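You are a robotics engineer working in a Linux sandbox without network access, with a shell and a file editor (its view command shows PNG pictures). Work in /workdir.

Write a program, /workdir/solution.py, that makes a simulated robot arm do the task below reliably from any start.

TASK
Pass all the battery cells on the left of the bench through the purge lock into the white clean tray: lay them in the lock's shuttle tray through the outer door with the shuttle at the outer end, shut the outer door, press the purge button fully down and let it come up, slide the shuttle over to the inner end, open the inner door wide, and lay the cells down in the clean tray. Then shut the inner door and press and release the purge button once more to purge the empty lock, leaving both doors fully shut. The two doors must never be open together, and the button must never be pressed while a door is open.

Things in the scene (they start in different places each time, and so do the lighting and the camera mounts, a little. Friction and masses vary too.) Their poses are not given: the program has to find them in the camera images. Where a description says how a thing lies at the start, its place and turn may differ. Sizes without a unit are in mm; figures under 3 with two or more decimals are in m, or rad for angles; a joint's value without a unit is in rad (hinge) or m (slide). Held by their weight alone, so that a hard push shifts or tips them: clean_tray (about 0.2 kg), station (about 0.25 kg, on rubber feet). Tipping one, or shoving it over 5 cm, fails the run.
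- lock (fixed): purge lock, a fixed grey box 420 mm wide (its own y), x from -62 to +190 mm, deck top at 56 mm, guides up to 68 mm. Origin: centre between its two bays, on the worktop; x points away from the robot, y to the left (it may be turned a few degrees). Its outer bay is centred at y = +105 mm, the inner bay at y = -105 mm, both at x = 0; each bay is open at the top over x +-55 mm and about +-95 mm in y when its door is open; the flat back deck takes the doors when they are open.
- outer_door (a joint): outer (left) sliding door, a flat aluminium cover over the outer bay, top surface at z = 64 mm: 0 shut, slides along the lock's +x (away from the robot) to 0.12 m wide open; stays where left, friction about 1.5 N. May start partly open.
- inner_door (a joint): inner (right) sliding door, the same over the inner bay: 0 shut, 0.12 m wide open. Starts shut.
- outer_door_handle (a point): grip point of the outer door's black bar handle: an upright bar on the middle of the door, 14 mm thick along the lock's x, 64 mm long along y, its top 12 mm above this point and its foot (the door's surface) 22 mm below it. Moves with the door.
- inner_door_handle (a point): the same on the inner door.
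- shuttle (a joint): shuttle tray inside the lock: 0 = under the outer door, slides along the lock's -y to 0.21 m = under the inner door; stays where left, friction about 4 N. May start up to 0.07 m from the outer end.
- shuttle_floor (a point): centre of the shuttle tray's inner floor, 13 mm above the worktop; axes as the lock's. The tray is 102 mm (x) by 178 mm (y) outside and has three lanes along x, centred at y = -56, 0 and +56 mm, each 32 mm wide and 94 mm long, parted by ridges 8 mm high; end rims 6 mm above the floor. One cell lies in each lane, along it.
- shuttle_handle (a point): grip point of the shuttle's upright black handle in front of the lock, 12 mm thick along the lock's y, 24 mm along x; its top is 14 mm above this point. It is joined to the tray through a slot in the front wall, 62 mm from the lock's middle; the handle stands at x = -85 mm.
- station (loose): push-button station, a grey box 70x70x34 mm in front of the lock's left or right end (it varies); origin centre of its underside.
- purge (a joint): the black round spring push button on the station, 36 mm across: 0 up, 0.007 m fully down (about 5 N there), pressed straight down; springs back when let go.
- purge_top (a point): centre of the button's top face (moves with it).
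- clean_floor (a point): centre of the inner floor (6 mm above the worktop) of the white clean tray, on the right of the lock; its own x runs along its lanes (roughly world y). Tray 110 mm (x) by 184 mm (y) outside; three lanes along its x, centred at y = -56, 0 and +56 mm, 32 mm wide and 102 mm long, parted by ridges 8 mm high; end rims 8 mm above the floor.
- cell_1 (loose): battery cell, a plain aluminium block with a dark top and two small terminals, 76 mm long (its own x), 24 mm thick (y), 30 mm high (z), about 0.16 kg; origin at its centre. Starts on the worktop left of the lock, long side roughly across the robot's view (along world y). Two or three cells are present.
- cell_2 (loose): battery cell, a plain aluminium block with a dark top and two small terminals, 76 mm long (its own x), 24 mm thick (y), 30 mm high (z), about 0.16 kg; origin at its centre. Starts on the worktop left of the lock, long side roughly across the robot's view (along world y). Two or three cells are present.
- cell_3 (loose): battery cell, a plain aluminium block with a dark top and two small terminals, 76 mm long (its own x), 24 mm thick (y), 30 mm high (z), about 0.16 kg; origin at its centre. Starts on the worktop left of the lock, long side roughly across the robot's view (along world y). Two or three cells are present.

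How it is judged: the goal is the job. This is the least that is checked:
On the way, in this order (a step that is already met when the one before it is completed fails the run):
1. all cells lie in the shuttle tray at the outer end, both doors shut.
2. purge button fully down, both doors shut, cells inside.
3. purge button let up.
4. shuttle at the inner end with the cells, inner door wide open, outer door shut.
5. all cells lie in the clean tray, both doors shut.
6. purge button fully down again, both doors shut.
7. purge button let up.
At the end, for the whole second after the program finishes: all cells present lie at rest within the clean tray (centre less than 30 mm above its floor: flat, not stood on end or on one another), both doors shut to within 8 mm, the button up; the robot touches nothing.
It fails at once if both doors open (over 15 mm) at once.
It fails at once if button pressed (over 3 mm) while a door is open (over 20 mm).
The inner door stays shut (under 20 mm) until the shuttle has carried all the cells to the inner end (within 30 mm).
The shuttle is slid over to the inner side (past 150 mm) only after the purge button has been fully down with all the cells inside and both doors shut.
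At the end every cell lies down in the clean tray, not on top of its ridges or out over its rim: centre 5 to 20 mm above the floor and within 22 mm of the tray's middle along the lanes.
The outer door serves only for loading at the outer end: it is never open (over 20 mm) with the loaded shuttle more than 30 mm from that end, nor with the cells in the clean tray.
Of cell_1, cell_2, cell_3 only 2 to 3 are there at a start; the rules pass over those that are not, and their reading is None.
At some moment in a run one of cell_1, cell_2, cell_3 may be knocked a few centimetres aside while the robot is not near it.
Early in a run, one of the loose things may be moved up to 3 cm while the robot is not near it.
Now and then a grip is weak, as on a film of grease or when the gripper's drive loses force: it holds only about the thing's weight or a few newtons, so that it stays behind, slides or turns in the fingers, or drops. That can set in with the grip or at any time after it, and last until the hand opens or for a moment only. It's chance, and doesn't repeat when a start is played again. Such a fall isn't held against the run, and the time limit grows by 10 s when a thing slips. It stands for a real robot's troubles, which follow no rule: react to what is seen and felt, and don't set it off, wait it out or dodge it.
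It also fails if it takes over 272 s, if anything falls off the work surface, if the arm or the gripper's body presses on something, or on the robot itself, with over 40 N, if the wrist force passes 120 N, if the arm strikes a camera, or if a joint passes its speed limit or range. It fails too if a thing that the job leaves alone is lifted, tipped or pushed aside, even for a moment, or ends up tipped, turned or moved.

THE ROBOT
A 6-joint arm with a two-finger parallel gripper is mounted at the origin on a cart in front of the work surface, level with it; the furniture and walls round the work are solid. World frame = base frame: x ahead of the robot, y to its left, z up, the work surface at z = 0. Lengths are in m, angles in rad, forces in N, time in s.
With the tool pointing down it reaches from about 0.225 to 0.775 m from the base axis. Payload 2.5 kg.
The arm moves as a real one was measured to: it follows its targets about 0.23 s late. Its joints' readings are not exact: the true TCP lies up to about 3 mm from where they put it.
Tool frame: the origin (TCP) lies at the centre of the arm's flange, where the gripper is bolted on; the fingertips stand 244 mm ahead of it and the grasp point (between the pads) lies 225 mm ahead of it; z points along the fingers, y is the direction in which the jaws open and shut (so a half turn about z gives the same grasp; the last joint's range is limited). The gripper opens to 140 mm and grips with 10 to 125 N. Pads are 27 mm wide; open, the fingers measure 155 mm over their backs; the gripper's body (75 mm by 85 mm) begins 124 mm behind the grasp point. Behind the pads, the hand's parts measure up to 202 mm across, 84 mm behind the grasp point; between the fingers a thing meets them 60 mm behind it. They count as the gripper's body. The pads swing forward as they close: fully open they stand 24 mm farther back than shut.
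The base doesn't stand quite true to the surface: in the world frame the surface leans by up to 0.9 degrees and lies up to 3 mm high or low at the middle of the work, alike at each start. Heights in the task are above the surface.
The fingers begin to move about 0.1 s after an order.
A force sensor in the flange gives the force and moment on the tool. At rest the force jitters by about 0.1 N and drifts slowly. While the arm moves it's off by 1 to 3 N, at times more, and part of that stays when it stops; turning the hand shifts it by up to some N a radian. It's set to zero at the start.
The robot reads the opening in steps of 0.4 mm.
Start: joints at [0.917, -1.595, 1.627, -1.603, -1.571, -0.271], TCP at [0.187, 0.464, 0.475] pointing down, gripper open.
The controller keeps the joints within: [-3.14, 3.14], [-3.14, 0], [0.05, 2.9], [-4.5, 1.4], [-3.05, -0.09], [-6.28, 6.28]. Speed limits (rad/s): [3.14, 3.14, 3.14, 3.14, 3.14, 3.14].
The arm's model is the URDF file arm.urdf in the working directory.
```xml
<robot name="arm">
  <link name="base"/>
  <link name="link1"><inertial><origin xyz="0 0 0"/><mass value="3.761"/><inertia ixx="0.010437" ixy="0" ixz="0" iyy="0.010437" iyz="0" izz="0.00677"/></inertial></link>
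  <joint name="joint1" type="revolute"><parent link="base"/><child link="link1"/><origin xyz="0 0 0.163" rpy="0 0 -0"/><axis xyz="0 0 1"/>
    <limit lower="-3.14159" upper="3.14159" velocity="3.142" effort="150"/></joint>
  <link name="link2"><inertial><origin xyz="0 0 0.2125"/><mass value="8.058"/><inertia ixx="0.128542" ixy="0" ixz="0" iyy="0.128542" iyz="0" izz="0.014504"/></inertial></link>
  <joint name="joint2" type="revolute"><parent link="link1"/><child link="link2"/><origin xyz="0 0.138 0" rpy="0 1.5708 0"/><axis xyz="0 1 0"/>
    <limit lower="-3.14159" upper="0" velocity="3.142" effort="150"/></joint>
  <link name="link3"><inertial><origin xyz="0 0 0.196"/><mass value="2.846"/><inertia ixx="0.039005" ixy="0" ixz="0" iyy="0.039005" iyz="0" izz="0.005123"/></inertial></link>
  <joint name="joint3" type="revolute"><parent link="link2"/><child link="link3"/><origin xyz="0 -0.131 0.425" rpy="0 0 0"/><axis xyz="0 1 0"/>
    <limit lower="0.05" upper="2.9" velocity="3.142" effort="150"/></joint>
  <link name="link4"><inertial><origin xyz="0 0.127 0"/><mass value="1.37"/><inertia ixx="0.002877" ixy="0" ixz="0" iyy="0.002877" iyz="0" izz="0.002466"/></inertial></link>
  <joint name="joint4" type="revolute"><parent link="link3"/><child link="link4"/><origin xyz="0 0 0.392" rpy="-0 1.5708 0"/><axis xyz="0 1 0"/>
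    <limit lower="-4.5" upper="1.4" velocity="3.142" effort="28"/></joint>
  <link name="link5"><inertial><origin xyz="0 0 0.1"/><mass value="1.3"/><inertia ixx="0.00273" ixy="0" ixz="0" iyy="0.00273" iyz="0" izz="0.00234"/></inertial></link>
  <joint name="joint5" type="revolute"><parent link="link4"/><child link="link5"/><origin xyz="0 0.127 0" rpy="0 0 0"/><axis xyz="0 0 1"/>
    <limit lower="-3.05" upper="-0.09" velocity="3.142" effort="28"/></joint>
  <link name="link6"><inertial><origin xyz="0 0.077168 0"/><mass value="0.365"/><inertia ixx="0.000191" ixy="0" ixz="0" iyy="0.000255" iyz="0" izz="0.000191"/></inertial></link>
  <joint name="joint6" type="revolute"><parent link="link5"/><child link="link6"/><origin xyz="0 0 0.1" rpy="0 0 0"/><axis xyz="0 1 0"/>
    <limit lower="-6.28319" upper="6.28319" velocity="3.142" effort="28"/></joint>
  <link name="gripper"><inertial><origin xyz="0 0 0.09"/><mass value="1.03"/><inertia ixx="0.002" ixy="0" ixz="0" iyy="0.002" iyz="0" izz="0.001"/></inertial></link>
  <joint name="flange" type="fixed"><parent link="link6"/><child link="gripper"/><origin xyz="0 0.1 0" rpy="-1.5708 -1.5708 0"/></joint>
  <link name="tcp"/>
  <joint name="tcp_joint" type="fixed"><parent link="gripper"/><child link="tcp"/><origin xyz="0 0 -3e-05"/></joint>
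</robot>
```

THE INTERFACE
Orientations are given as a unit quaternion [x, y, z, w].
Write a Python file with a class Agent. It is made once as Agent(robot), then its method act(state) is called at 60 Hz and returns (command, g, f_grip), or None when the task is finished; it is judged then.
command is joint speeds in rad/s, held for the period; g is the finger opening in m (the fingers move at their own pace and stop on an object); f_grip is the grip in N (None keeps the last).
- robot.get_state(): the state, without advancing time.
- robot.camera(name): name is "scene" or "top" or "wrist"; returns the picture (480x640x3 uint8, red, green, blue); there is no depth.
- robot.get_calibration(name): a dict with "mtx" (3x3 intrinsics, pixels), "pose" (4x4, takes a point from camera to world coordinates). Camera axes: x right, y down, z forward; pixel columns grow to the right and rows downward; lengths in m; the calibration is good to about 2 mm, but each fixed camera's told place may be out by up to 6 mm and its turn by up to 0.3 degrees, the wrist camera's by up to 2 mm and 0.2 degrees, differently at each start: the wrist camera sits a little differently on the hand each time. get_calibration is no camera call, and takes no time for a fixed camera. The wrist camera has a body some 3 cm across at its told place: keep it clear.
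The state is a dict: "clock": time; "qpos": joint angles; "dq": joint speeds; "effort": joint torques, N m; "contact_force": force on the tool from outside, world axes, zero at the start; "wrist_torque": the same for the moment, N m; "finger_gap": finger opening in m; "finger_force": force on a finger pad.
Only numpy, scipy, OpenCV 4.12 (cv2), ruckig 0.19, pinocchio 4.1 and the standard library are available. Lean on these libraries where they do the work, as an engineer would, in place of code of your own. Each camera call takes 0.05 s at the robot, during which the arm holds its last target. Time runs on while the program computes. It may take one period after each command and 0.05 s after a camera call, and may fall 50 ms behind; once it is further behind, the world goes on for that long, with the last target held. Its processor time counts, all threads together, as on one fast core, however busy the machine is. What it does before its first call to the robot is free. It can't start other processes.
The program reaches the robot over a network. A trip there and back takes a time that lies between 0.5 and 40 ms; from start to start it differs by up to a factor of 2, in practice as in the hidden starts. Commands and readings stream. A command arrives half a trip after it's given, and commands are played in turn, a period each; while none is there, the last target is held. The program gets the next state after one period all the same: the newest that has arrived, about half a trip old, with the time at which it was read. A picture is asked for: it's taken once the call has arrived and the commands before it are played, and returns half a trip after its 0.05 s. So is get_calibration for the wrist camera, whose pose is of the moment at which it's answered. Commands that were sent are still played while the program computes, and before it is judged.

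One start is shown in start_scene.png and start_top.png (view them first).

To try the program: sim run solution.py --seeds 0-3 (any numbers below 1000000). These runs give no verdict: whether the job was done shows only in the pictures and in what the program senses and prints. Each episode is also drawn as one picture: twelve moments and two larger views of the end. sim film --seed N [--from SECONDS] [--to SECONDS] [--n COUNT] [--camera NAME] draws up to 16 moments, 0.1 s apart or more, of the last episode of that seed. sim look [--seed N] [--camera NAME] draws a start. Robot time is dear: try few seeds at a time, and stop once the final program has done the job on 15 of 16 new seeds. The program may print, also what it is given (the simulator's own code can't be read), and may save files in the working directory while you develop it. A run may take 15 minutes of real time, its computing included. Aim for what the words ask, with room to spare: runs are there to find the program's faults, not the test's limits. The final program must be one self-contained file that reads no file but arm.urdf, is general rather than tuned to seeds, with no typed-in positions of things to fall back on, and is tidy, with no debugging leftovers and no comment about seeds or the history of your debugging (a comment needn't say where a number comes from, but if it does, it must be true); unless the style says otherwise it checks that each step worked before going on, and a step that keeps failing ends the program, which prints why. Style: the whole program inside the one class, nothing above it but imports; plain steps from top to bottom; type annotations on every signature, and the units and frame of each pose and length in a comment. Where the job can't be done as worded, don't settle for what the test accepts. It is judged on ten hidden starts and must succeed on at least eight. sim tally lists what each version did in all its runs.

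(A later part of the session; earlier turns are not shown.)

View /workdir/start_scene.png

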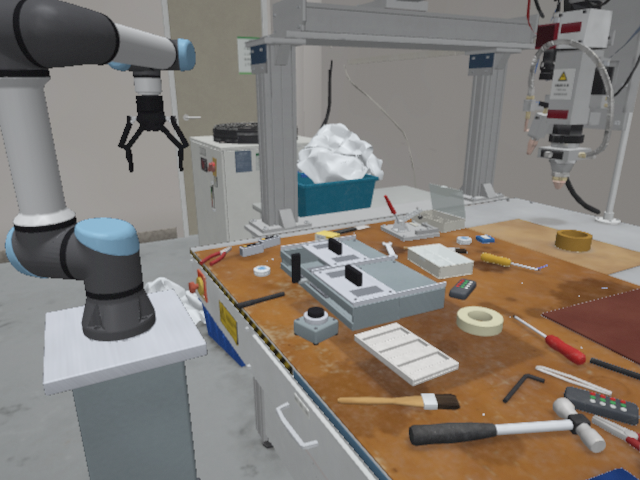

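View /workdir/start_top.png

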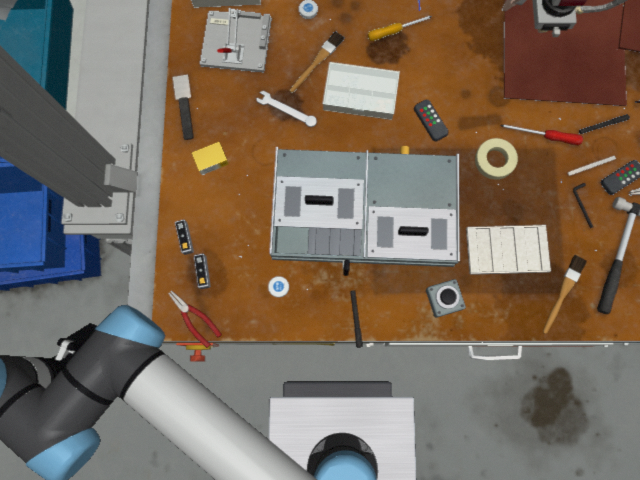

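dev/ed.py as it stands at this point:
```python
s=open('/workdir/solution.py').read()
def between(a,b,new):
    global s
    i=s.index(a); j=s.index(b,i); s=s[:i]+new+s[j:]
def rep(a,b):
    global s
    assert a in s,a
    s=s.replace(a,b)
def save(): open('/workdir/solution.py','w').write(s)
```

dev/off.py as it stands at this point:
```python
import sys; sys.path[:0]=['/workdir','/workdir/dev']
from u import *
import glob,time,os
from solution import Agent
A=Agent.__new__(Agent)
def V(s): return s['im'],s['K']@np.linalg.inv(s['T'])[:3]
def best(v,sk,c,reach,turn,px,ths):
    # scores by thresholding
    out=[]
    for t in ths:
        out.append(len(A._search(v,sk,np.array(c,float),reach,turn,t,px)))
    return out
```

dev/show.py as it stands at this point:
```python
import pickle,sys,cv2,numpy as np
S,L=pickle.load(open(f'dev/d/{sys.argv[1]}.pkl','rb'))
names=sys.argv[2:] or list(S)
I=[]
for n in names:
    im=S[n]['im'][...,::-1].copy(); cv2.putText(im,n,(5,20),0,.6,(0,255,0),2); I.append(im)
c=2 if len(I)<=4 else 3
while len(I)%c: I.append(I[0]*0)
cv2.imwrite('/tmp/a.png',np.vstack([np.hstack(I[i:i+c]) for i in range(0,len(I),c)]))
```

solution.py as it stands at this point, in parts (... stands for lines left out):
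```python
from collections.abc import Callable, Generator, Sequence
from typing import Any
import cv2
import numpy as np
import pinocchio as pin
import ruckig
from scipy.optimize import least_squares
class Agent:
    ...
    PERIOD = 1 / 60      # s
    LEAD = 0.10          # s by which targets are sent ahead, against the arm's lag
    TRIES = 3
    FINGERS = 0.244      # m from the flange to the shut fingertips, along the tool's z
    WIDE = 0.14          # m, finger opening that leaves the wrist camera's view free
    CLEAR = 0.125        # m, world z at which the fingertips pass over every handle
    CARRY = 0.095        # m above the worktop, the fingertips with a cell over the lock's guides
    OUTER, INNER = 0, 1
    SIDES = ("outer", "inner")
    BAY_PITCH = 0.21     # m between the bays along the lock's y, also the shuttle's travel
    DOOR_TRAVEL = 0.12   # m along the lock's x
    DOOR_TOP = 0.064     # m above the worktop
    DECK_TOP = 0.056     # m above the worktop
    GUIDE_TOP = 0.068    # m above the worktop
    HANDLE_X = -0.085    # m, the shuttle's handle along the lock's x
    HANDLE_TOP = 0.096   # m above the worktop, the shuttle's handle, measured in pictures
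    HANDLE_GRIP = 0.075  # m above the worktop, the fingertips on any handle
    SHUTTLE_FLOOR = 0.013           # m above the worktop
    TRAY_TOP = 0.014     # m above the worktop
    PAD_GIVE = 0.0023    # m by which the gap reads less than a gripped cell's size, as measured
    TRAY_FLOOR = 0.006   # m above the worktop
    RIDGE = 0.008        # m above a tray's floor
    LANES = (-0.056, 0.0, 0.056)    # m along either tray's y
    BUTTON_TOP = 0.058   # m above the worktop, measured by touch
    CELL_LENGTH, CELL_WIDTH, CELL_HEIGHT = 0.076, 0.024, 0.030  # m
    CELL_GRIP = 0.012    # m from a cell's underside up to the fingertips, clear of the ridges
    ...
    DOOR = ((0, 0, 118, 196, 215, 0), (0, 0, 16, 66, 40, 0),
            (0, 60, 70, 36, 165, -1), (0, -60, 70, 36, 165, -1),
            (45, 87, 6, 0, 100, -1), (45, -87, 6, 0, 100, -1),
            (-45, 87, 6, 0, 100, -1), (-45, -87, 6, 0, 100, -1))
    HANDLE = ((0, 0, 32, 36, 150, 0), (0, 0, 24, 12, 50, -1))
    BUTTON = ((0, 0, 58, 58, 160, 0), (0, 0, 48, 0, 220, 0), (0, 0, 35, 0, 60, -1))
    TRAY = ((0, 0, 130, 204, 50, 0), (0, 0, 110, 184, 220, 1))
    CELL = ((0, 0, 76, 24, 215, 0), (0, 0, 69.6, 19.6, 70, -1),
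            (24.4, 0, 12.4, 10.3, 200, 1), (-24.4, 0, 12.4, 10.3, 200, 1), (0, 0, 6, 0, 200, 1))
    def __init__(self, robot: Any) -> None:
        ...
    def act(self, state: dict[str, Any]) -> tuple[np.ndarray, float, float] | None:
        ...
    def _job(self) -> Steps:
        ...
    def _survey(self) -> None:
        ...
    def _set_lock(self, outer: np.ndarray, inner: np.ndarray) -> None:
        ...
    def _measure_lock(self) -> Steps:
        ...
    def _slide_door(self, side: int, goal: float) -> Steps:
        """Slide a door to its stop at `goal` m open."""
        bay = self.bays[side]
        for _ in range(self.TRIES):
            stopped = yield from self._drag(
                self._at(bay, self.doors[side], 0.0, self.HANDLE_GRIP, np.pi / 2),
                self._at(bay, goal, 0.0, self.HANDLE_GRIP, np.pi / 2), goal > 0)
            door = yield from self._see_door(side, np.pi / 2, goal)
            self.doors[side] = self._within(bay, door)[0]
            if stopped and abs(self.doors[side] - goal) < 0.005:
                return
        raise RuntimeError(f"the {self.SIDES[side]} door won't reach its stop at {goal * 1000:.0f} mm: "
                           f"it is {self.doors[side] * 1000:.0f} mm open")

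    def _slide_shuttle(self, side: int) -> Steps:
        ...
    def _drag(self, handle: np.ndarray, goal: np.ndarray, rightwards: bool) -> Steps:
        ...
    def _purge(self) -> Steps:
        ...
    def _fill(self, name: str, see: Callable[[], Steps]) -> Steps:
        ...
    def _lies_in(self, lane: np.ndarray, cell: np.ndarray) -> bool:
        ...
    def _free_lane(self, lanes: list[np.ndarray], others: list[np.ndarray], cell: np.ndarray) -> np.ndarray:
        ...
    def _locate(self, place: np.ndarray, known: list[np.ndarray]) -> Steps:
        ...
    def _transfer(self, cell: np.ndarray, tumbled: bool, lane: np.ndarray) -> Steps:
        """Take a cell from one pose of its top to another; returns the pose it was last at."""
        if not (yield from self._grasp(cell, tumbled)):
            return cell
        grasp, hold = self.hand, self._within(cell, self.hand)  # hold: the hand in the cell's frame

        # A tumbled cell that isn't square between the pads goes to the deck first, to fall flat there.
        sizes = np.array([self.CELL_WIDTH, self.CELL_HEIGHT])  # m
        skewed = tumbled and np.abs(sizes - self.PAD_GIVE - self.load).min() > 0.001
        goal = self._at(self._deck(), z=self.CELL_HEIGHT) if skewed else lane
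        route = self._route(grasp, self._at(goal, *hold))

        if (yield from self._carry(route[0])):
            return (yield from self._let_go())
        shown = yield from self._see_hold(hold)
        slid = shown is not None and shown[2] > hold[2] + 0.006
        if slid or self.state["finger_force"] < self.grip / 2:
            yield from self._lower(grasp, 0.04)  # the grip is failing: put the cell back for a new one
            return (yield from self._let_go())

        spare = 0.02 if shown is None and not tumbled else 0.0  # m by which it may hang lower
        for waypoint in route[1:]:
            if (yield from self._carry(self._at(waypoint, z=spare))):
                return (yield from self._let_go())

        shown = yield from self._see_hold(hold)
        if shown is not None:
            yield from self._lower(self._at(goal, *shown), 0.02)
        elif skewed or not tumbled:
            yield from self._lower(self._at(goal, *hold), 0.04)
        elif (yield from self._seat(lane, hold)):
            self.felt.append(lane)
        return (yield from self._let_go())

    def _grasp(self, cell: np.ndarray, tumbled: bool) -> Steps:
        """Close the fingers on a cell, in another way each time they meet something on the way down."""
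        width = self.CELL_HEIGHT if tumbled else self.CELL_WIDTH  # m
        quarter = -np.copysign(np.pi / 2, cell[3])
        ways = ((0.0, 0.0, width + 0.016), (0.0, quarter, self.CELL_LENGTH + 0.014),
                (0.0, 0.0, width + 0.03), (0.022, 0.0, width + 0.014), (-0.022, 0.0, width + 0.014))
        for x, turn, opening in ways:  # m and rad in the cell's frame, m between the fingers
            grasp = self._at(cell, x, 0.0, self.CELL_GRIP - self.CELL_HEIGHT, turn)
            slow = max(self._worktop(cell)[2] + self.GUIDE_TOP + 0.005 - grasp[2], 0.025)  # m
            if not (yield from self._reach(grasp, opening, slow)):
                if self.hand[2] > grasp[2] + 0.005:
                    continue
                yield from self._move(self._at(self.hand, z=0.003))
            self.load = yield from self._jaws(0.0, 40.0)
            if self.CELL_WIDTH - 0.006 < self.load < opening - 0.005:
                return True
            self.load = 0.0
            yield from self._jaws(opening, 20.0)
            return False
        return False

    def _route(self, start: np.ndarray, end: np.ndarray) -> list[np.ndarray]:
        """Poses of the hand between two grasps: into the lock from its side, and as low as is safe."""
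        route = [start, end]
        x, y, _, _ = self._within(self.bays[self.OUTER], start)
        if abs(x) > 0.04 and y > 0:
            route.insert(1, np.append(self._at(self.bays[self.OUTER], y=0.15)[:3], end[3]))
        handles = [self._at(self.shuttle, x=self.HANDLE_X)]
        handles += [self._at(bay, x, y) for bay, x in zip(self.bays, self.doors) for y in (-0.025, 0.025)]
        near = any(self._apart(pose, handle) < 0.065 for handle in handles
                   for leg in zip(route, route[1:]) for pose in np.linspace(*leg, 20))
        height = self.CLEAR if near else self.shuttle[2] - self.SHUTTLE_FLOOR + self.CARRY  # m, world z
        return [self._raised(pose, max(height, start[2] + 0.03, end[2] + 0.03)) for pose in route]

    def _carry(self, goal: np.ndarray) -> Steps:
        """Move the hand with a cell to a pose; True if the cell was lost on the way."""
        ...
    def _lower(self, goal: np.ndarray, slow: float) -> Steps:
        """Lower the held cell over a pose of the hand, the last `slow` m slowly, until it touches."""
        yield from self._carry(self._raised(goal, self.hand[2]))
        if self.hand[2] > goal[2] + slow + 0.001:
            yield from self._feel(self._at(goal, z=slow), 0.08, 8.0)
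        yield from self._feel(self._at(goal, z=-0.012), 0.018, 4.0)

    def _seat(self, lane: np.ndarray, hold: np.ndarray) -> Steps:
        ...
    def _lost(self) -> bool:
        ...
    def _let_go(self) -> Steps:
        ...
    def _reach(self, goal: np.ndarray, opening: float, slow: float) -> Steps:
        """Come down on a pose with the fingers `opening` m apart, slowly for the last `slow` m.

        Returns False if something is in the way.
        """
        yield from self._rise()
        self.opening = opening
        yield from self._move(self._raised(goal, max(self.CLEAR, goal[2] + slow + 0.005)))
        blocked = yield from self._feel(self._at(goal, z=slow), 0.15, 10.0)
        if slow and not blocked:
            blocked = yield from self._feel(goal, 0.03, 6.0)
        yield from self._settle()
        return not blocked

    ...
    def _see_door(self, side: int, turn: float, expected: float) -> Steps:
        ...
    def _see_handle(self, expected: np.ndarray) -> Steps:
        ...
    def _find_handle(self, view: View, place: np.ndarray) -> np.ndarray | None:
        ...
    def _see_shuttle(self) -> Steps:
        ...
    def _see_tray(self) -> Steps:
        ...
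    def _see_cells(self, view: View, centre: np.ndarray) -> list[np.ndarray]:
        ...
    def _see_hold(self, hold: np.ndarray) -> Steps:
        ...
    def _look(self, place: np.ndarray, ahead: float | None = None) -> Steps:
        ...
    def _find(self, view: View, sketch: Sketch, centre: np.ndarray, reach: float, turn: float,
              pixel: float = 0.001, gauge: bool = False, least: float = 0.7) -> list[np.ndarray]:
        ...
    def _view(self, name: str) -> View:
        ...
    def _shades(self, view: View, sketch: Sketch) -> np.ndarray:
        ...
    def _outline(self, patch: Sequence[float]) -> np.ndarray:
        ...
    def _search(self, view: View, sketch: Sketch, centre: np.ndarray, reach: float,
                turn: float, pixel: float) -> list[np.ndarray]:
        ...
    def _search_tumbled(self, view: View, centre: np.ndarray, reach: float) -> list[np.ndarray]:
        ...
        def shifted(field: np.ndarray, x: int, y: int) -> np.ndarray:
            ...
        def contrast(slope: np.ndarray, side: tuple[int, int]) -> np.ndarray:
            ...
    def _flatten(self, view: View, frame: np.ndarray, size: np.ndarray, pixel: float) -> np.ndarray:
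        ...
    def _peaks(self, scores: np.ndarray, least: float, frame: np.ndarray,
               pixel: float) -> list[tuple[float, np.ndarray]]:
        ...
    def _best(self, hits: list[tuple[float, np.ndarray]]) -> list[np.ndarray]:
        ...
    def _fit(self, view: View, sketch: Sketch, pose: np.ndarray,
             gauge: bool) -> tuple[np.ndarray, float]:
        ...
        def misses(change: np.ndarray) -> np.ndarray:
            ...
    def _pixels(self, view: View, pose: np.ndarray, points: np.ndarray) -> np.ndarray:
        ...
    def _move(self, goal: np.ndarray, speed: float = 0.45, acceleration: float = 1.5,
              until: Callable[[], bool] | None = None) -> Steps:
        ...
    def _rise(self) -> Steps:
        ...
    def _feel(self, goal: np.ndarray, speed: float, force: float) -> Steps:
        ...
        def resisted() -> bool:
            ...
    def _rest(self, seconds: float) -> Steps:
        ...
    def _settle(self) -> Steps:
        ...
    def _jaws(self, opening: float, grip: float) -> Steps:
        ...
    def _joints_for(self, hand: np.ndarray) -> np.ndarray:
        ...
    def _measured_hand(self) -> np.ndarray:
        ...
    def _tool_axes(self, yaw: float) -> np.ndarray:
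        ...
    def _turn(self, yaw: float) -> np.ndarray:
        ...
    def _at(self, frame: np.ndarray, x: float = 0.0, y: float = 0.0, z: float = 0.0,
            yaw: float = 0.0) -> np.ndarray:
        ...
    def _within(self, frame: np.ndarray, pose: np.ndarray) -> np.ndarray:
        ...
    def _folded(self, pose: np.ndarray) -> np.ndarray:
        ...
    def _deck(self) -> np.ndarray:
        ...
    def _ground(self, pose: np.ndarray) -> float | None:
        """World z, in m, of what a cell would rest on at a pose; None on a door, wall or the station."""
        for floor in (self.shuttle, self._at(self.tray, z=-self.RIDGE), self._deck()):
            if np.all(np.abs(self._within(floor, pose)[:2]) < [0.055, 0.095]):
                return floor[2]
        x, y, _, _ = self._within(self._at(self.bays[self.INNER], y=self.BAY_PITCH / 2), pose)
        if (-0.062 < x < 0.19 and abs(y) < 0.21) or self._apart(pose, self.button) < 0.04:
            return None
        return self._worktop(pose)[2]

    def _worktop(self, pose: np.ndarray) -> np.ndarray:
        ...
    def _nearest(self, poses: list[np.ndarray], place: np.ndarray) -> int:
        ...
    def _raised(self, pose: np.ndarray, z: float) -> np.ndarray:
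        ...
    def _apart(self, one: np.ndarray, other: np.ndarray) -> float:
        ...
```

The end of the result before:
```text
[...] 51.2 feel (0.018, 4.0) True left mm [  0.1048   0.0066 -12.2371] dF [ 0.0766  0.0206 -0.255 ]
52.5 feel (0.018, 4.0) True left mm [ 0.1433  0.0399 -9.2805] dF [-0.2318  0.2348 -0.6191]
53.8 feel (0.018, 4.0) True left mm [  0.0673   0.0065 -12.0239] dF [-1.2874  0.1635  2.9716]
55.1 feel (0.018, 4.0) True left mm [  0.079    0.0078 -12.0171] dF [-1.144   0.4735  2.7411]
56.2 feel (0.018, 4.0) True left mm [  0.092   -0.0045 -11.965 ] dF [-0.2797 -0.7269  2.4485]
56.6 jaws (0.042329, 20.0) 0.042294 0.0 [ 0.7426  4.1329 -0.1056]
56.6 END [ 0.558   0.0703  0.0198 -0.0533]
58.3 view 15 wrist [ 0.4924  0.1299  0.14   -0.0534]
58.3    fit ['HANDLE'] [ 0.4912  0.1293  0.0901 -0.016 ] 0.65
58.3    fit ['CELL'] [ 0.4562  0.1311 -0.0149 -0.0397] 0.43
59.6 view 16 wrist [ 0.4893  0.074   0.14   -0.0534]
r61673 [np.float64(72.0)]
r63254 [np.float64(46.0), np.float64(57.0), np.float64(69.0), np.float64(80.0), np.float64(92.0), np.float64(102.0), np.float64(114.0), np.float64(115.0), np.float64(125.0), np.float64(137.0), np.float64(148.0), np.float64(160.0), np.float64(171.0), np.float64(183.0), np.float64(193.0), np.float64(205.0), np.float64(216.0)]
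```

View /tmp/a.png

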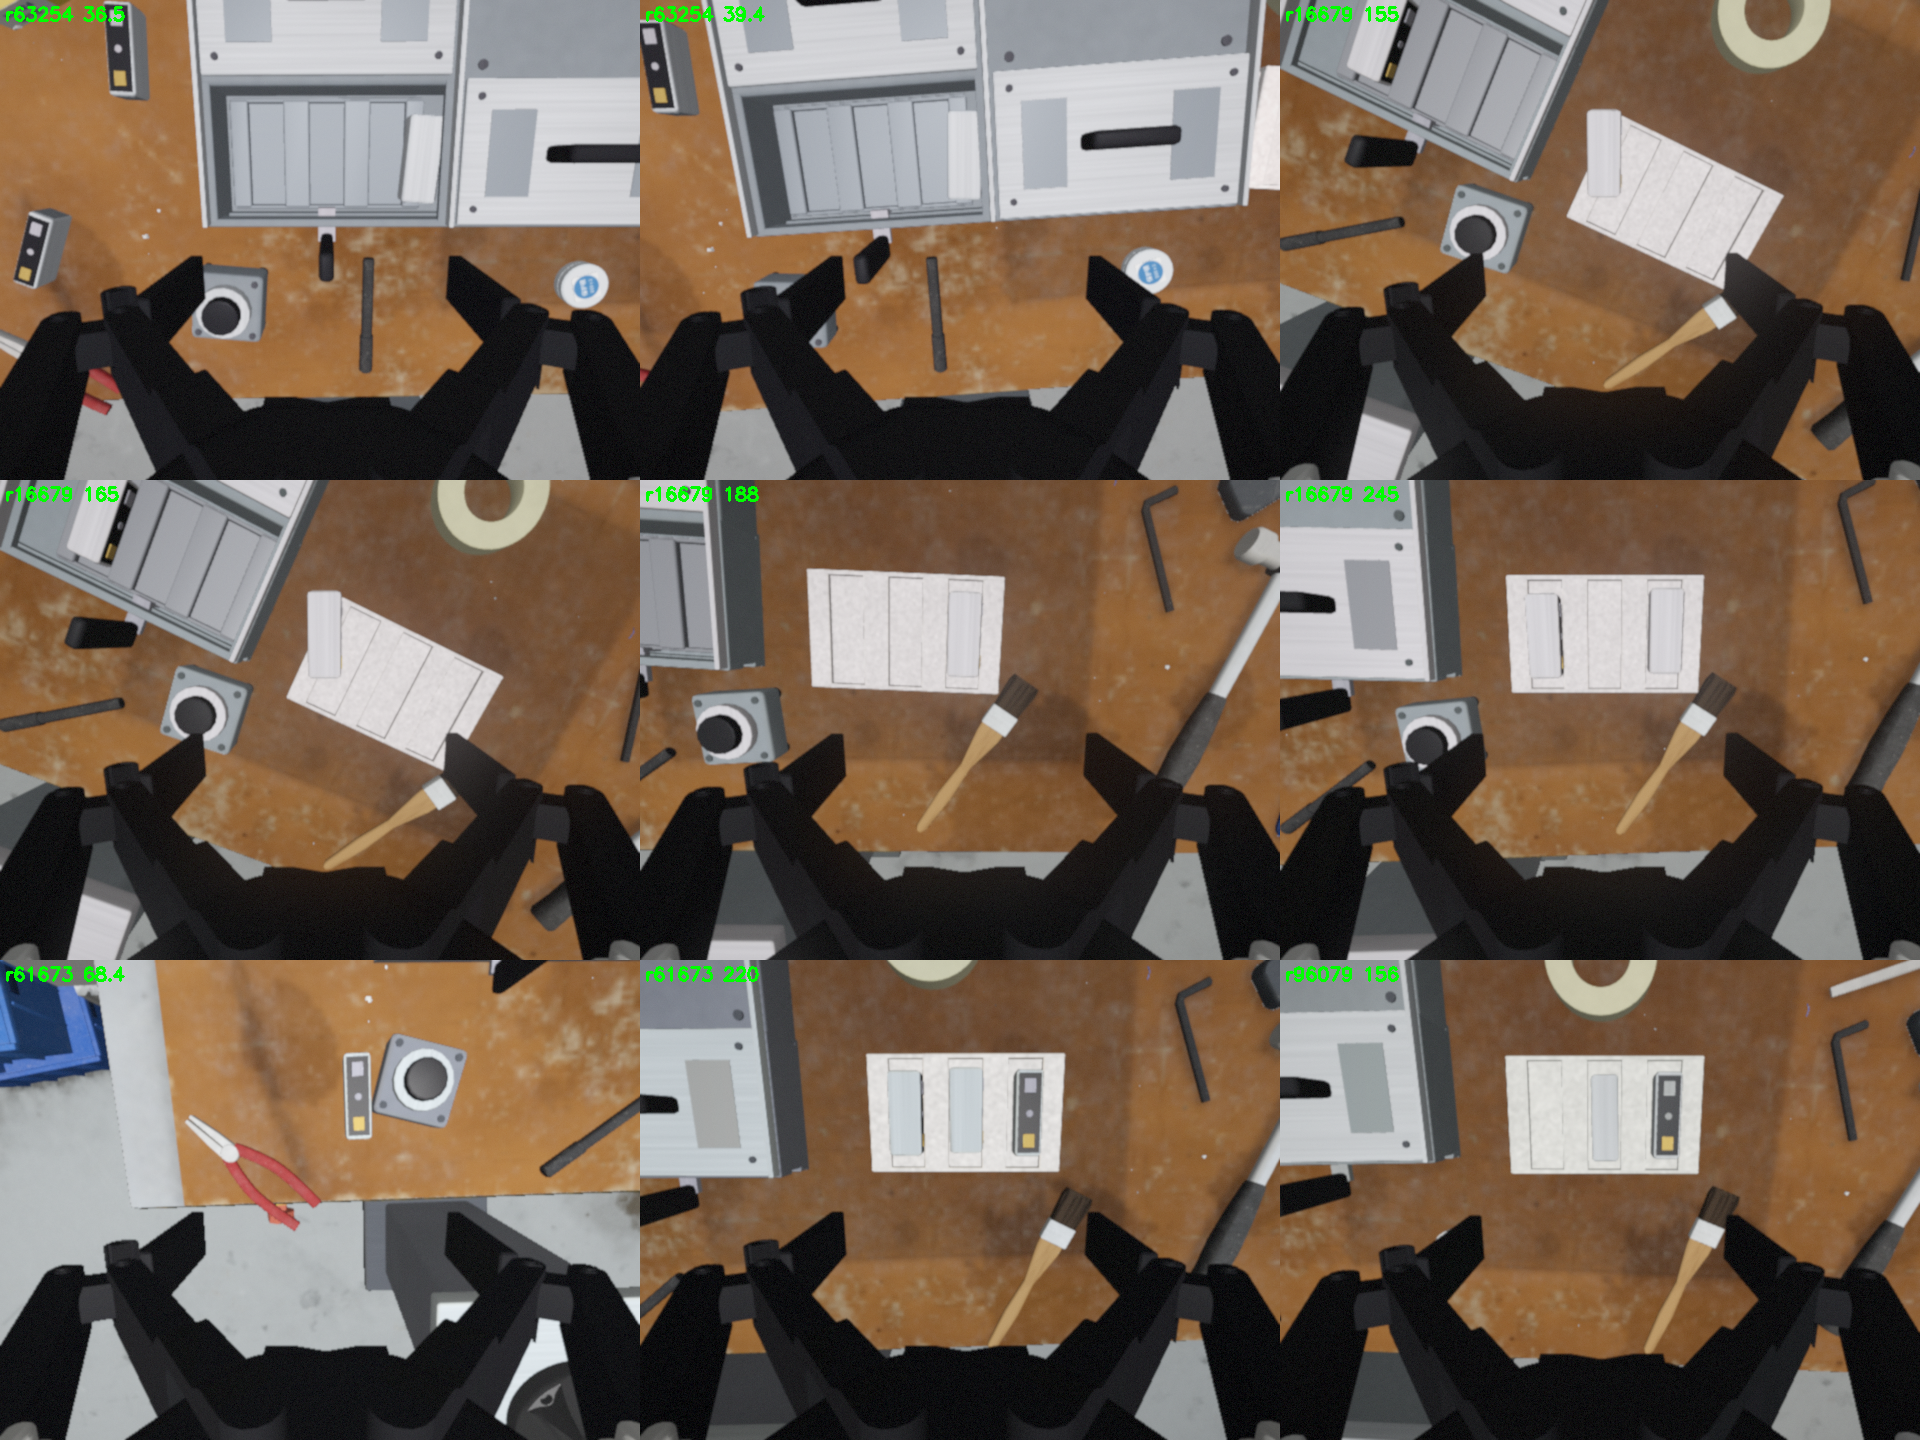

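```bash
cd /workdir; python - <<'E'
import sys; sys.path.insert(0,'dev')
from ed import *
between('    def _grasp','    def _route','''    def _grasp(self, cell: np.ndarray, tumbled: bool) -> Steps:
        """Close the fingers on a cell, in another way each time they meet something on the way down."""
        width = self.CELL_HEIGHT if tumbled else self.CELL_WIDTH  # m
        middle = self._at(cell, z=self.CELL_GRIP - self.CELL_HEIGHT)
        ways = ((middle, width + 0.016), (self._by_the_ends(middle), self.CELL_LENGTH + 0.012),
                (middle, width + 0.03), (self._at(middle, x=0.022), width + 0.014),
                (self._at(middle, x=-0.022), width + 0.014))
        for grasp, opening in ways:  # pose of the hand, m between the fingers
            slow = max(self._worktop(cell)[2] + self.GUIDE_TOP + 0.003 - grasp[2], 0.025)  # m
            if not (yield from self._reach(grasp, opening, slow)):
                if self.hand[2] > grasp[2] + 0.005:
                    continue
                yield from self._move(self._at(self.hand, z=0.003))
            self.load = yield from self._jaws(0.0, 40.0)
            if self.CELL_WIDTH - 0.006 < self.load < opening - 0.005:
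                return True
            self.load = 0.0
            yield from self._jaws(opening, 20.0)
            break
        return False

    def _by_the_ends(self, middle: np.ndarray) -> np.ndarray:
        """The grasp on a cell's ends that matches the one across its middle, clear of a bay's walls."""
        for bay in self.bays:
            x, y, z, yaw = self._within(bay, middle)
            if abs(x) < 0.02 and abs(y) < 0.1 and abs(yaw) < 0.25:
                middle = self._at(bay, x / 4, np.clip(y, -0.078, 0.078), z)
        # The pads stand some 5 mm farther back at this opening.
        return self._at(middle, z=-0.004, yaw=-np.copysign(np.pi / 2, middle[3]))

''')
rep('''        grasp, hold = self.hand, self._within(cell, self.hand)  # hold: the hand in the cell's frame
''','''        # `hold` is the hand's pose in the frame of the cell's top, now centred between the pads.
        grasp = self.hand
        x, _, z, yaw = self._within(grasp, cell)
        hold = self._within(self._at(grasp, x, 0.0, z, round(yaw / (np.pi / 2)) * np.pi / 2), grasp)
''')
rep('''            if stopped and abs(self.doors[side] - goal) < 0.005:
                return
''','''            if stopped and abs(self.doors[side] - goal) < 0.005:
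                # A door at its stop shows best where its bay lies along the lock's x.
                self.bays[side], self.doors[side] = self._at(bay, x=self.doors[side] - goal), goal
                self.shuttle = self._at(self.shuttle, x=-self._within(self.bays[side], self.shuttle)[0])
                return
''')
between('        for floor in (self.shuttle, self._at(self.tray','        x, y, _, _ = self._within(self._at(self.bays[self.INNER], y','''        for floor, ridge in ((self.shuttle, self.RIDGE), (self._deck(), 0.0),
                             (self._at(self.tray, z=-self.RIDGE), self.RIDGE)):
            x, y, _, yaw = self._within(floor, pose)
            if abs(x) < 0.055 and abs(y) < 0.095:
                astride = np.abs(y - np.array(self.LANES)).min() + abs(np.sin(yaw)) * 0.038 > 0.012
                return floor[2] + ridge * astride
''')
rep("self._feel(goal, 0.03, 6.0)","self._feel(goal, 0.028, 5.0)")
rep("self._at(goal, *shown), 0.02)","self._at(goal, *shown), 0.034)")
rep("self._at(goal, *hold), 0.04)","self._at(goal, *hold), 0.045)")
rep("self._feel(self._at(goal, z=-0.012), 0.018, 4.0)","self._feel(self._at(goal, z=-0.012), 0.02, 4.0)")
save()
E
sim run dev/p2.py --seeds 100-131 | tail -1
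python - <<'E'
import sys; sys.path.insert(0,'dev')
from off import *
I=[]
for f in sorted(glob.glob('dev/d/top_*'),key=os.path.getmtime):
    v=V(load(os.path.basename(f)[:-4])[0]['top']); B=Agent.__new__(Agent); B._view=lambda n:v
    sh=[]; of=B._fit
    def ft(v_,sk,p,g):
        r=of(v_,sk,p,g)
        if sk is Agent.CELL: sh.append(round(float(r[1]),2))
        return r
    B._fit=ft; B._survey(); lock=B._at(B.bays[1],y=.105)
    print(len(B.cells),sh,'lock',lock[[0,1,3]],'door',round(B.doors[0],3),'tray',B._within(lock,B.tray)[[0,1,3]],'btn',B._within(lock,B.button)[:2])
    im=v[0][...,::-1].copy()
    for p in B.cells+[B.tray,B.button]: cv2.circle(im,tuple(B._pixels(v,p,np.zeros((1,2)))[0].astype(int).tolist()),4,(0,255,0),-1)
    I.append(cv2.resize(im[150:350,140:580],(330,150),interpolation=cv2.INTER_AREA))
cv2.imwrite('/tmp/a.png',np.vstack([np.hstack(I[i:i+6]) for i in range(0,48,6)]))
E
```

View /tmp/a.png

```text
32 run
3 [1.0, 1.0, 1.0, 0.29, 0.26, 0.31, 0.0, 0.06, 0.19, 0.0, 0.3, 0.0] lock [0.5378 0.0304 0.0728] door 0.005 tray [-0.0533 -0.3809 -0.1814] btn [-0.1659 -0.2186]
2 [0.98, 1.0, 0.27, 0.3, 0.0, 0.3, 0.0, 0.2, 0.12, 0.0, 0.23, 0.38] lock [ 0.5372  0.0085 -0.0561] door 0.01 tray [-0.0096 -0.3792  0.1964] btn [-0.1536  0.19  ]
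2 [1.0, 1.0, 0.0, 0.31, 0.27, 0.2, 0.17, 0.14, 0.0, 0.18, 0.32, 0.25] lock [ 0.5298 -0.0114 -0.0649] door 0.035 tray [-0.0042 -0.3498  0.2048] btn [-0.1363 -0.1882]
2 [1.0, 0.99, 0.27, 0.29, 0.0, 0.21, 0.0, 0.15, 0.0, 0.23, 0.15, 0.14] lock [0.5622 0.0083 0.015 ] door 0.017 tray [-0.0316 -0.3388 -0.075 ] btn [-0.1395 -0.1907]
2 [1.0, 0.99, 0.0, 0.32, 0.27, 0.26, 0.0, 0.18, 0.0, 0.45, 0.18, 0.19] lock [ 0.5483  0.023  -0.064 ] door 0.071 tray [-0.0215 -0.3458  0.0244] btn [-0.1213 -0.1927]
3 [1.0, 0.99, 1.0, 0.14, 0.25, 0.0, 0.0, 0.21, 0.18, 0.18, 0.0, 0.44] lock [ 0.5493  0.0159 -0.0366] door 0.056 tray [-0.01   -0.3631  0.002 ] btn [-0.1704  0.1683]
3 [1.0, 1.0, 0.99, 0.26, 0.26, 0.0, 0.0, 0.12, 0.0, 0.1, 0.1, 0.36] lock [ 0.5397 -0.0612 -0.0141] door 0.029 tray [-0.0083 -0.3422 -0.1153] btn [-0.1484  0.2028]
2 [1.0, 1.0, 0.3, 0.25, 0.0, 0.21, 0.0, 0.43, 0.0, 0.1, 0.06, 0.38] lock [0.5476 0.0158 0.064 ] door 0.051 tray [-0.0248 -0.3564 -0.0176] btn [-0.1309  0.2021]
Traceback (most recent call last):
  File "<stdin>", line 11, in <module>
  File "/workdir/solution.py", line 125, in _survey
    raise RuntimeError("the top camera doesn't show the lock's two doors")
RuntimeError: the top camera doesn't show the lock's two doors
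```

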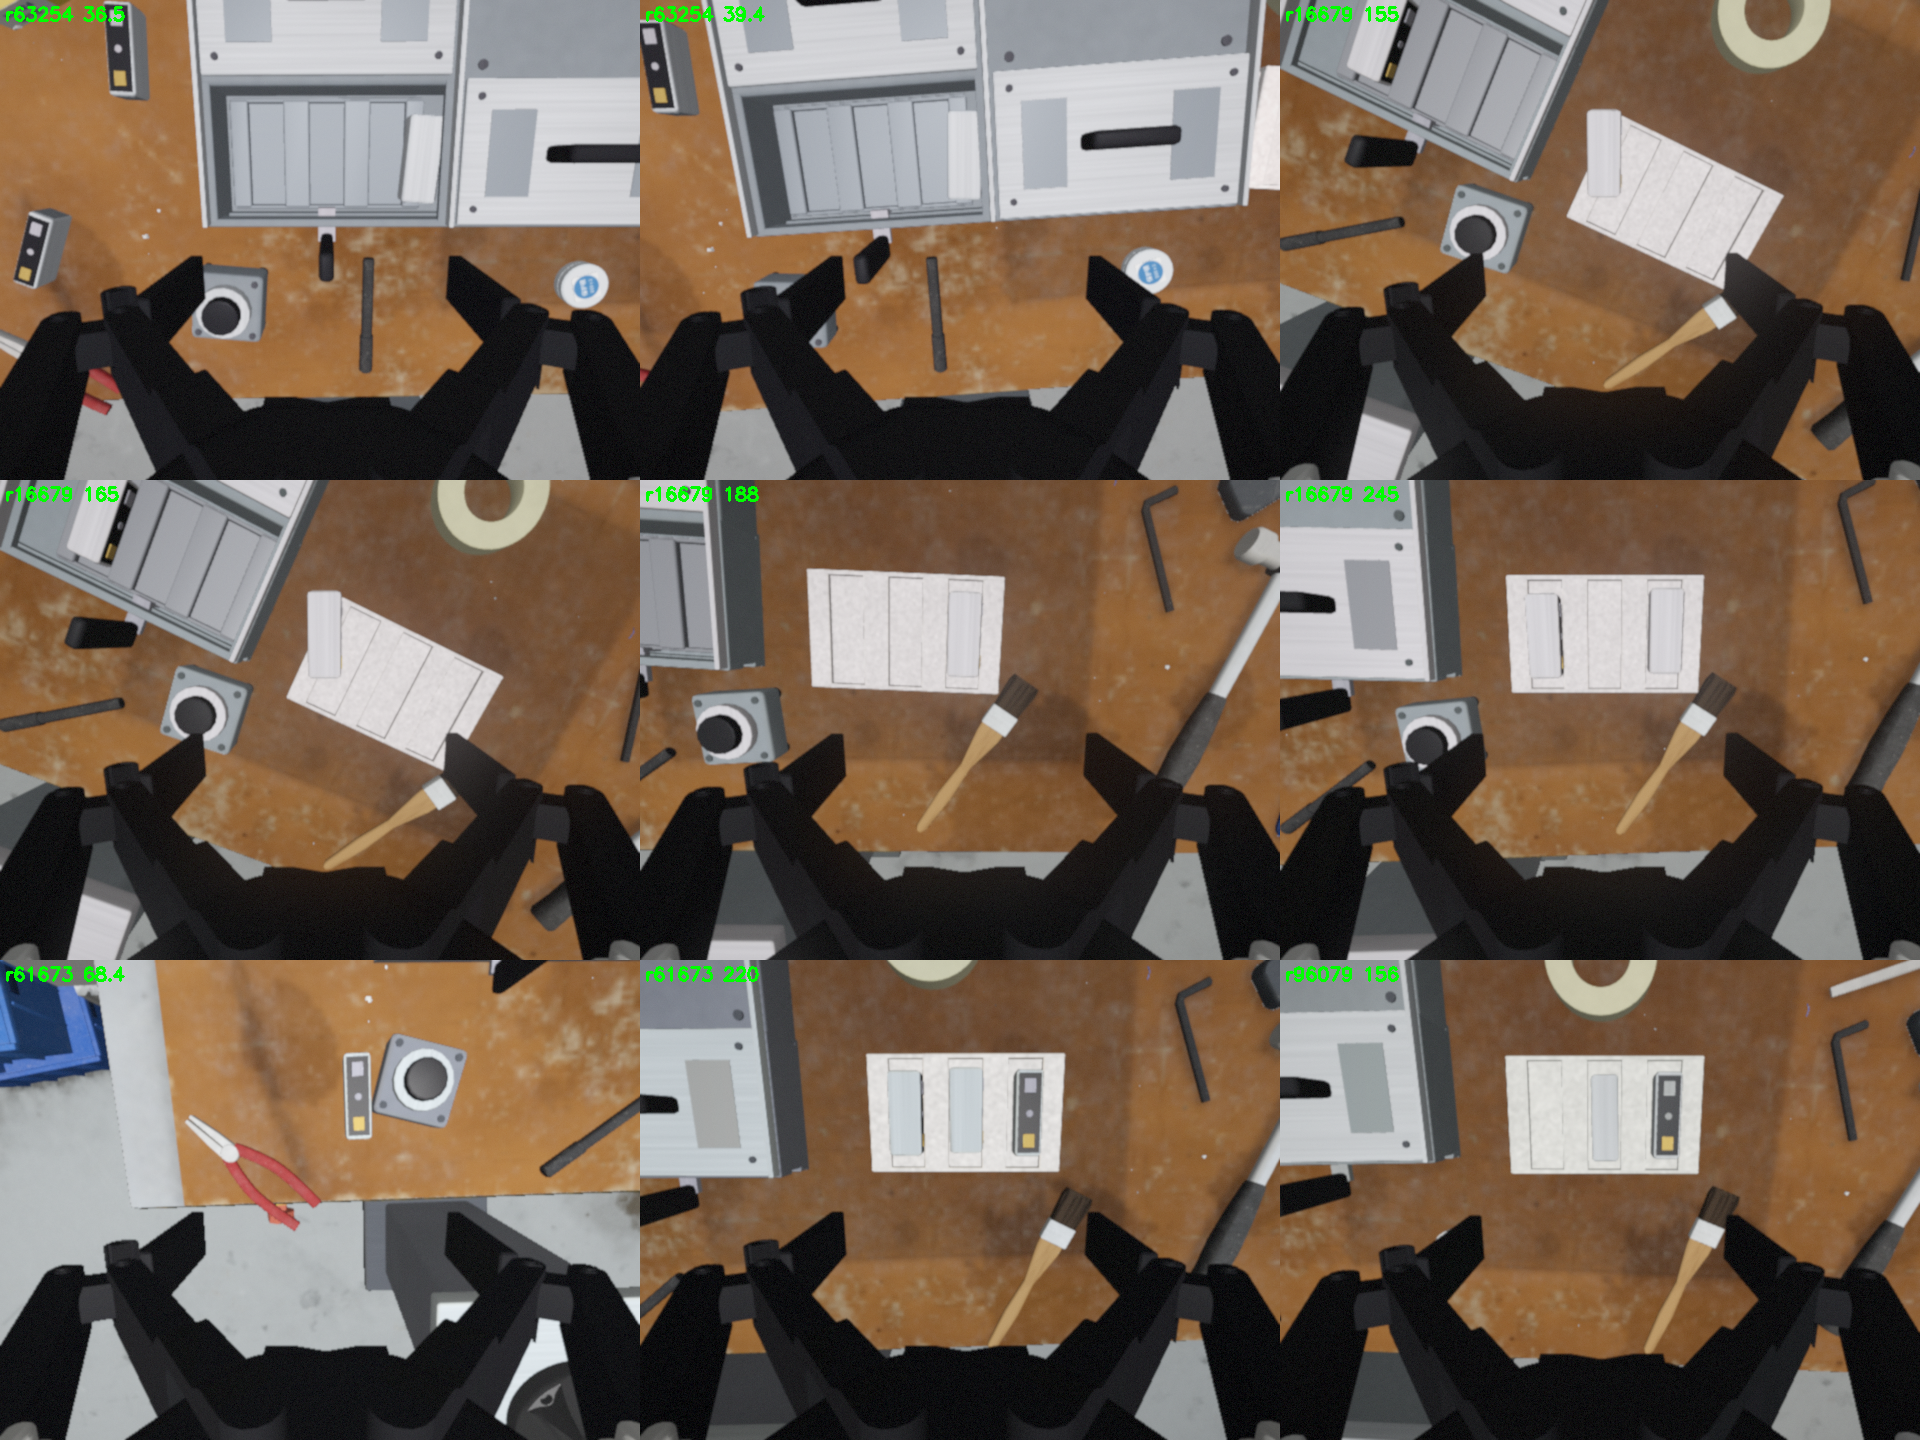

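```bash
cd /workdir; python - <<'E'
import sys; sys.path.insert(0,'dev')
from off import *
I=[]
for f in sorted(glob.glob('dev/d/top_*'),key=os.path.getmtime):
    v=V(load(os.path.basename(f)[:-4])[0]['top']); c=np.array([.52,0,.064,0])
    P=A._search(v,A.DOOR,c,.4,.27,.002); r=[round(float(A._fit(v,A.DOOR,p,False)[1]),2) for p in P[:4]]
    lab=[]
    for p in P[:2]:
        u=A._pixels(v,p,np.array([[0,.06],[.047,.04]])).astype(int); lab.append([v[0][y,x].tolist() for x,y in u])
    if min(r[:2])<.95: print(f,r,lab); I.append(cv2.resize(v[0][120:300,220:480,::-1],None,fx=2,fy=2))
while len(I)%3: I.append(I[0]*0)
cv2.imwrite('/tmp/a.png',np.vstack([np.hstack(I[i:i+3]) for i in range(0,len(I),3)]))
E
```

View /tmp/a.png

```text
dev/d/top_559667.pkl [0.9, 0.96] [[[165, 165, 161], [196, 207, 211]], [[173, 174, 169], [191, 202, 205]]]
dev/d/top_65990.pkl [0.93, 0.91] [[[154, 160, 166], [192, 194, 196]], [[151, 157, 164], [193, 195, 196]]]
dev/d/top_924097.pkl [0.62, 0.6] [[[189, 189, 189], [196, 194, 193]], [[190, 189, 190], [199, 195, 197]]]
dev/d/top_747857.pkl [0.91, 0.79] [[[173, 174, 176], [196, 192, 194]], [[183, 185, 188], [203, 198, 200]]]
dev/d/top_95541.pkl [0.9, 0.77] [[[182, 185, 186], [201, 204, 202]], [[184, 185, 188], [203, 207, 206]]]
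dev/d/top_691397.pkl [0.98, 0.93] [[[171, 175, 180], [191, 200, 205]], [[176, 178, 185], [195, 202, 210]]]
dev/d/top_161797.pkl [0.32, 0.32] [[[185, 193, 196], [196, 200, 197]], [[191, 198, 202], [196, 199, 195]]]
dev/d/top_721814.pkl [0.93, 0.93] [[[170, 168, 174], [189, 185, 196]], [[168, 164, 172], [190, 186, 196]]]
```

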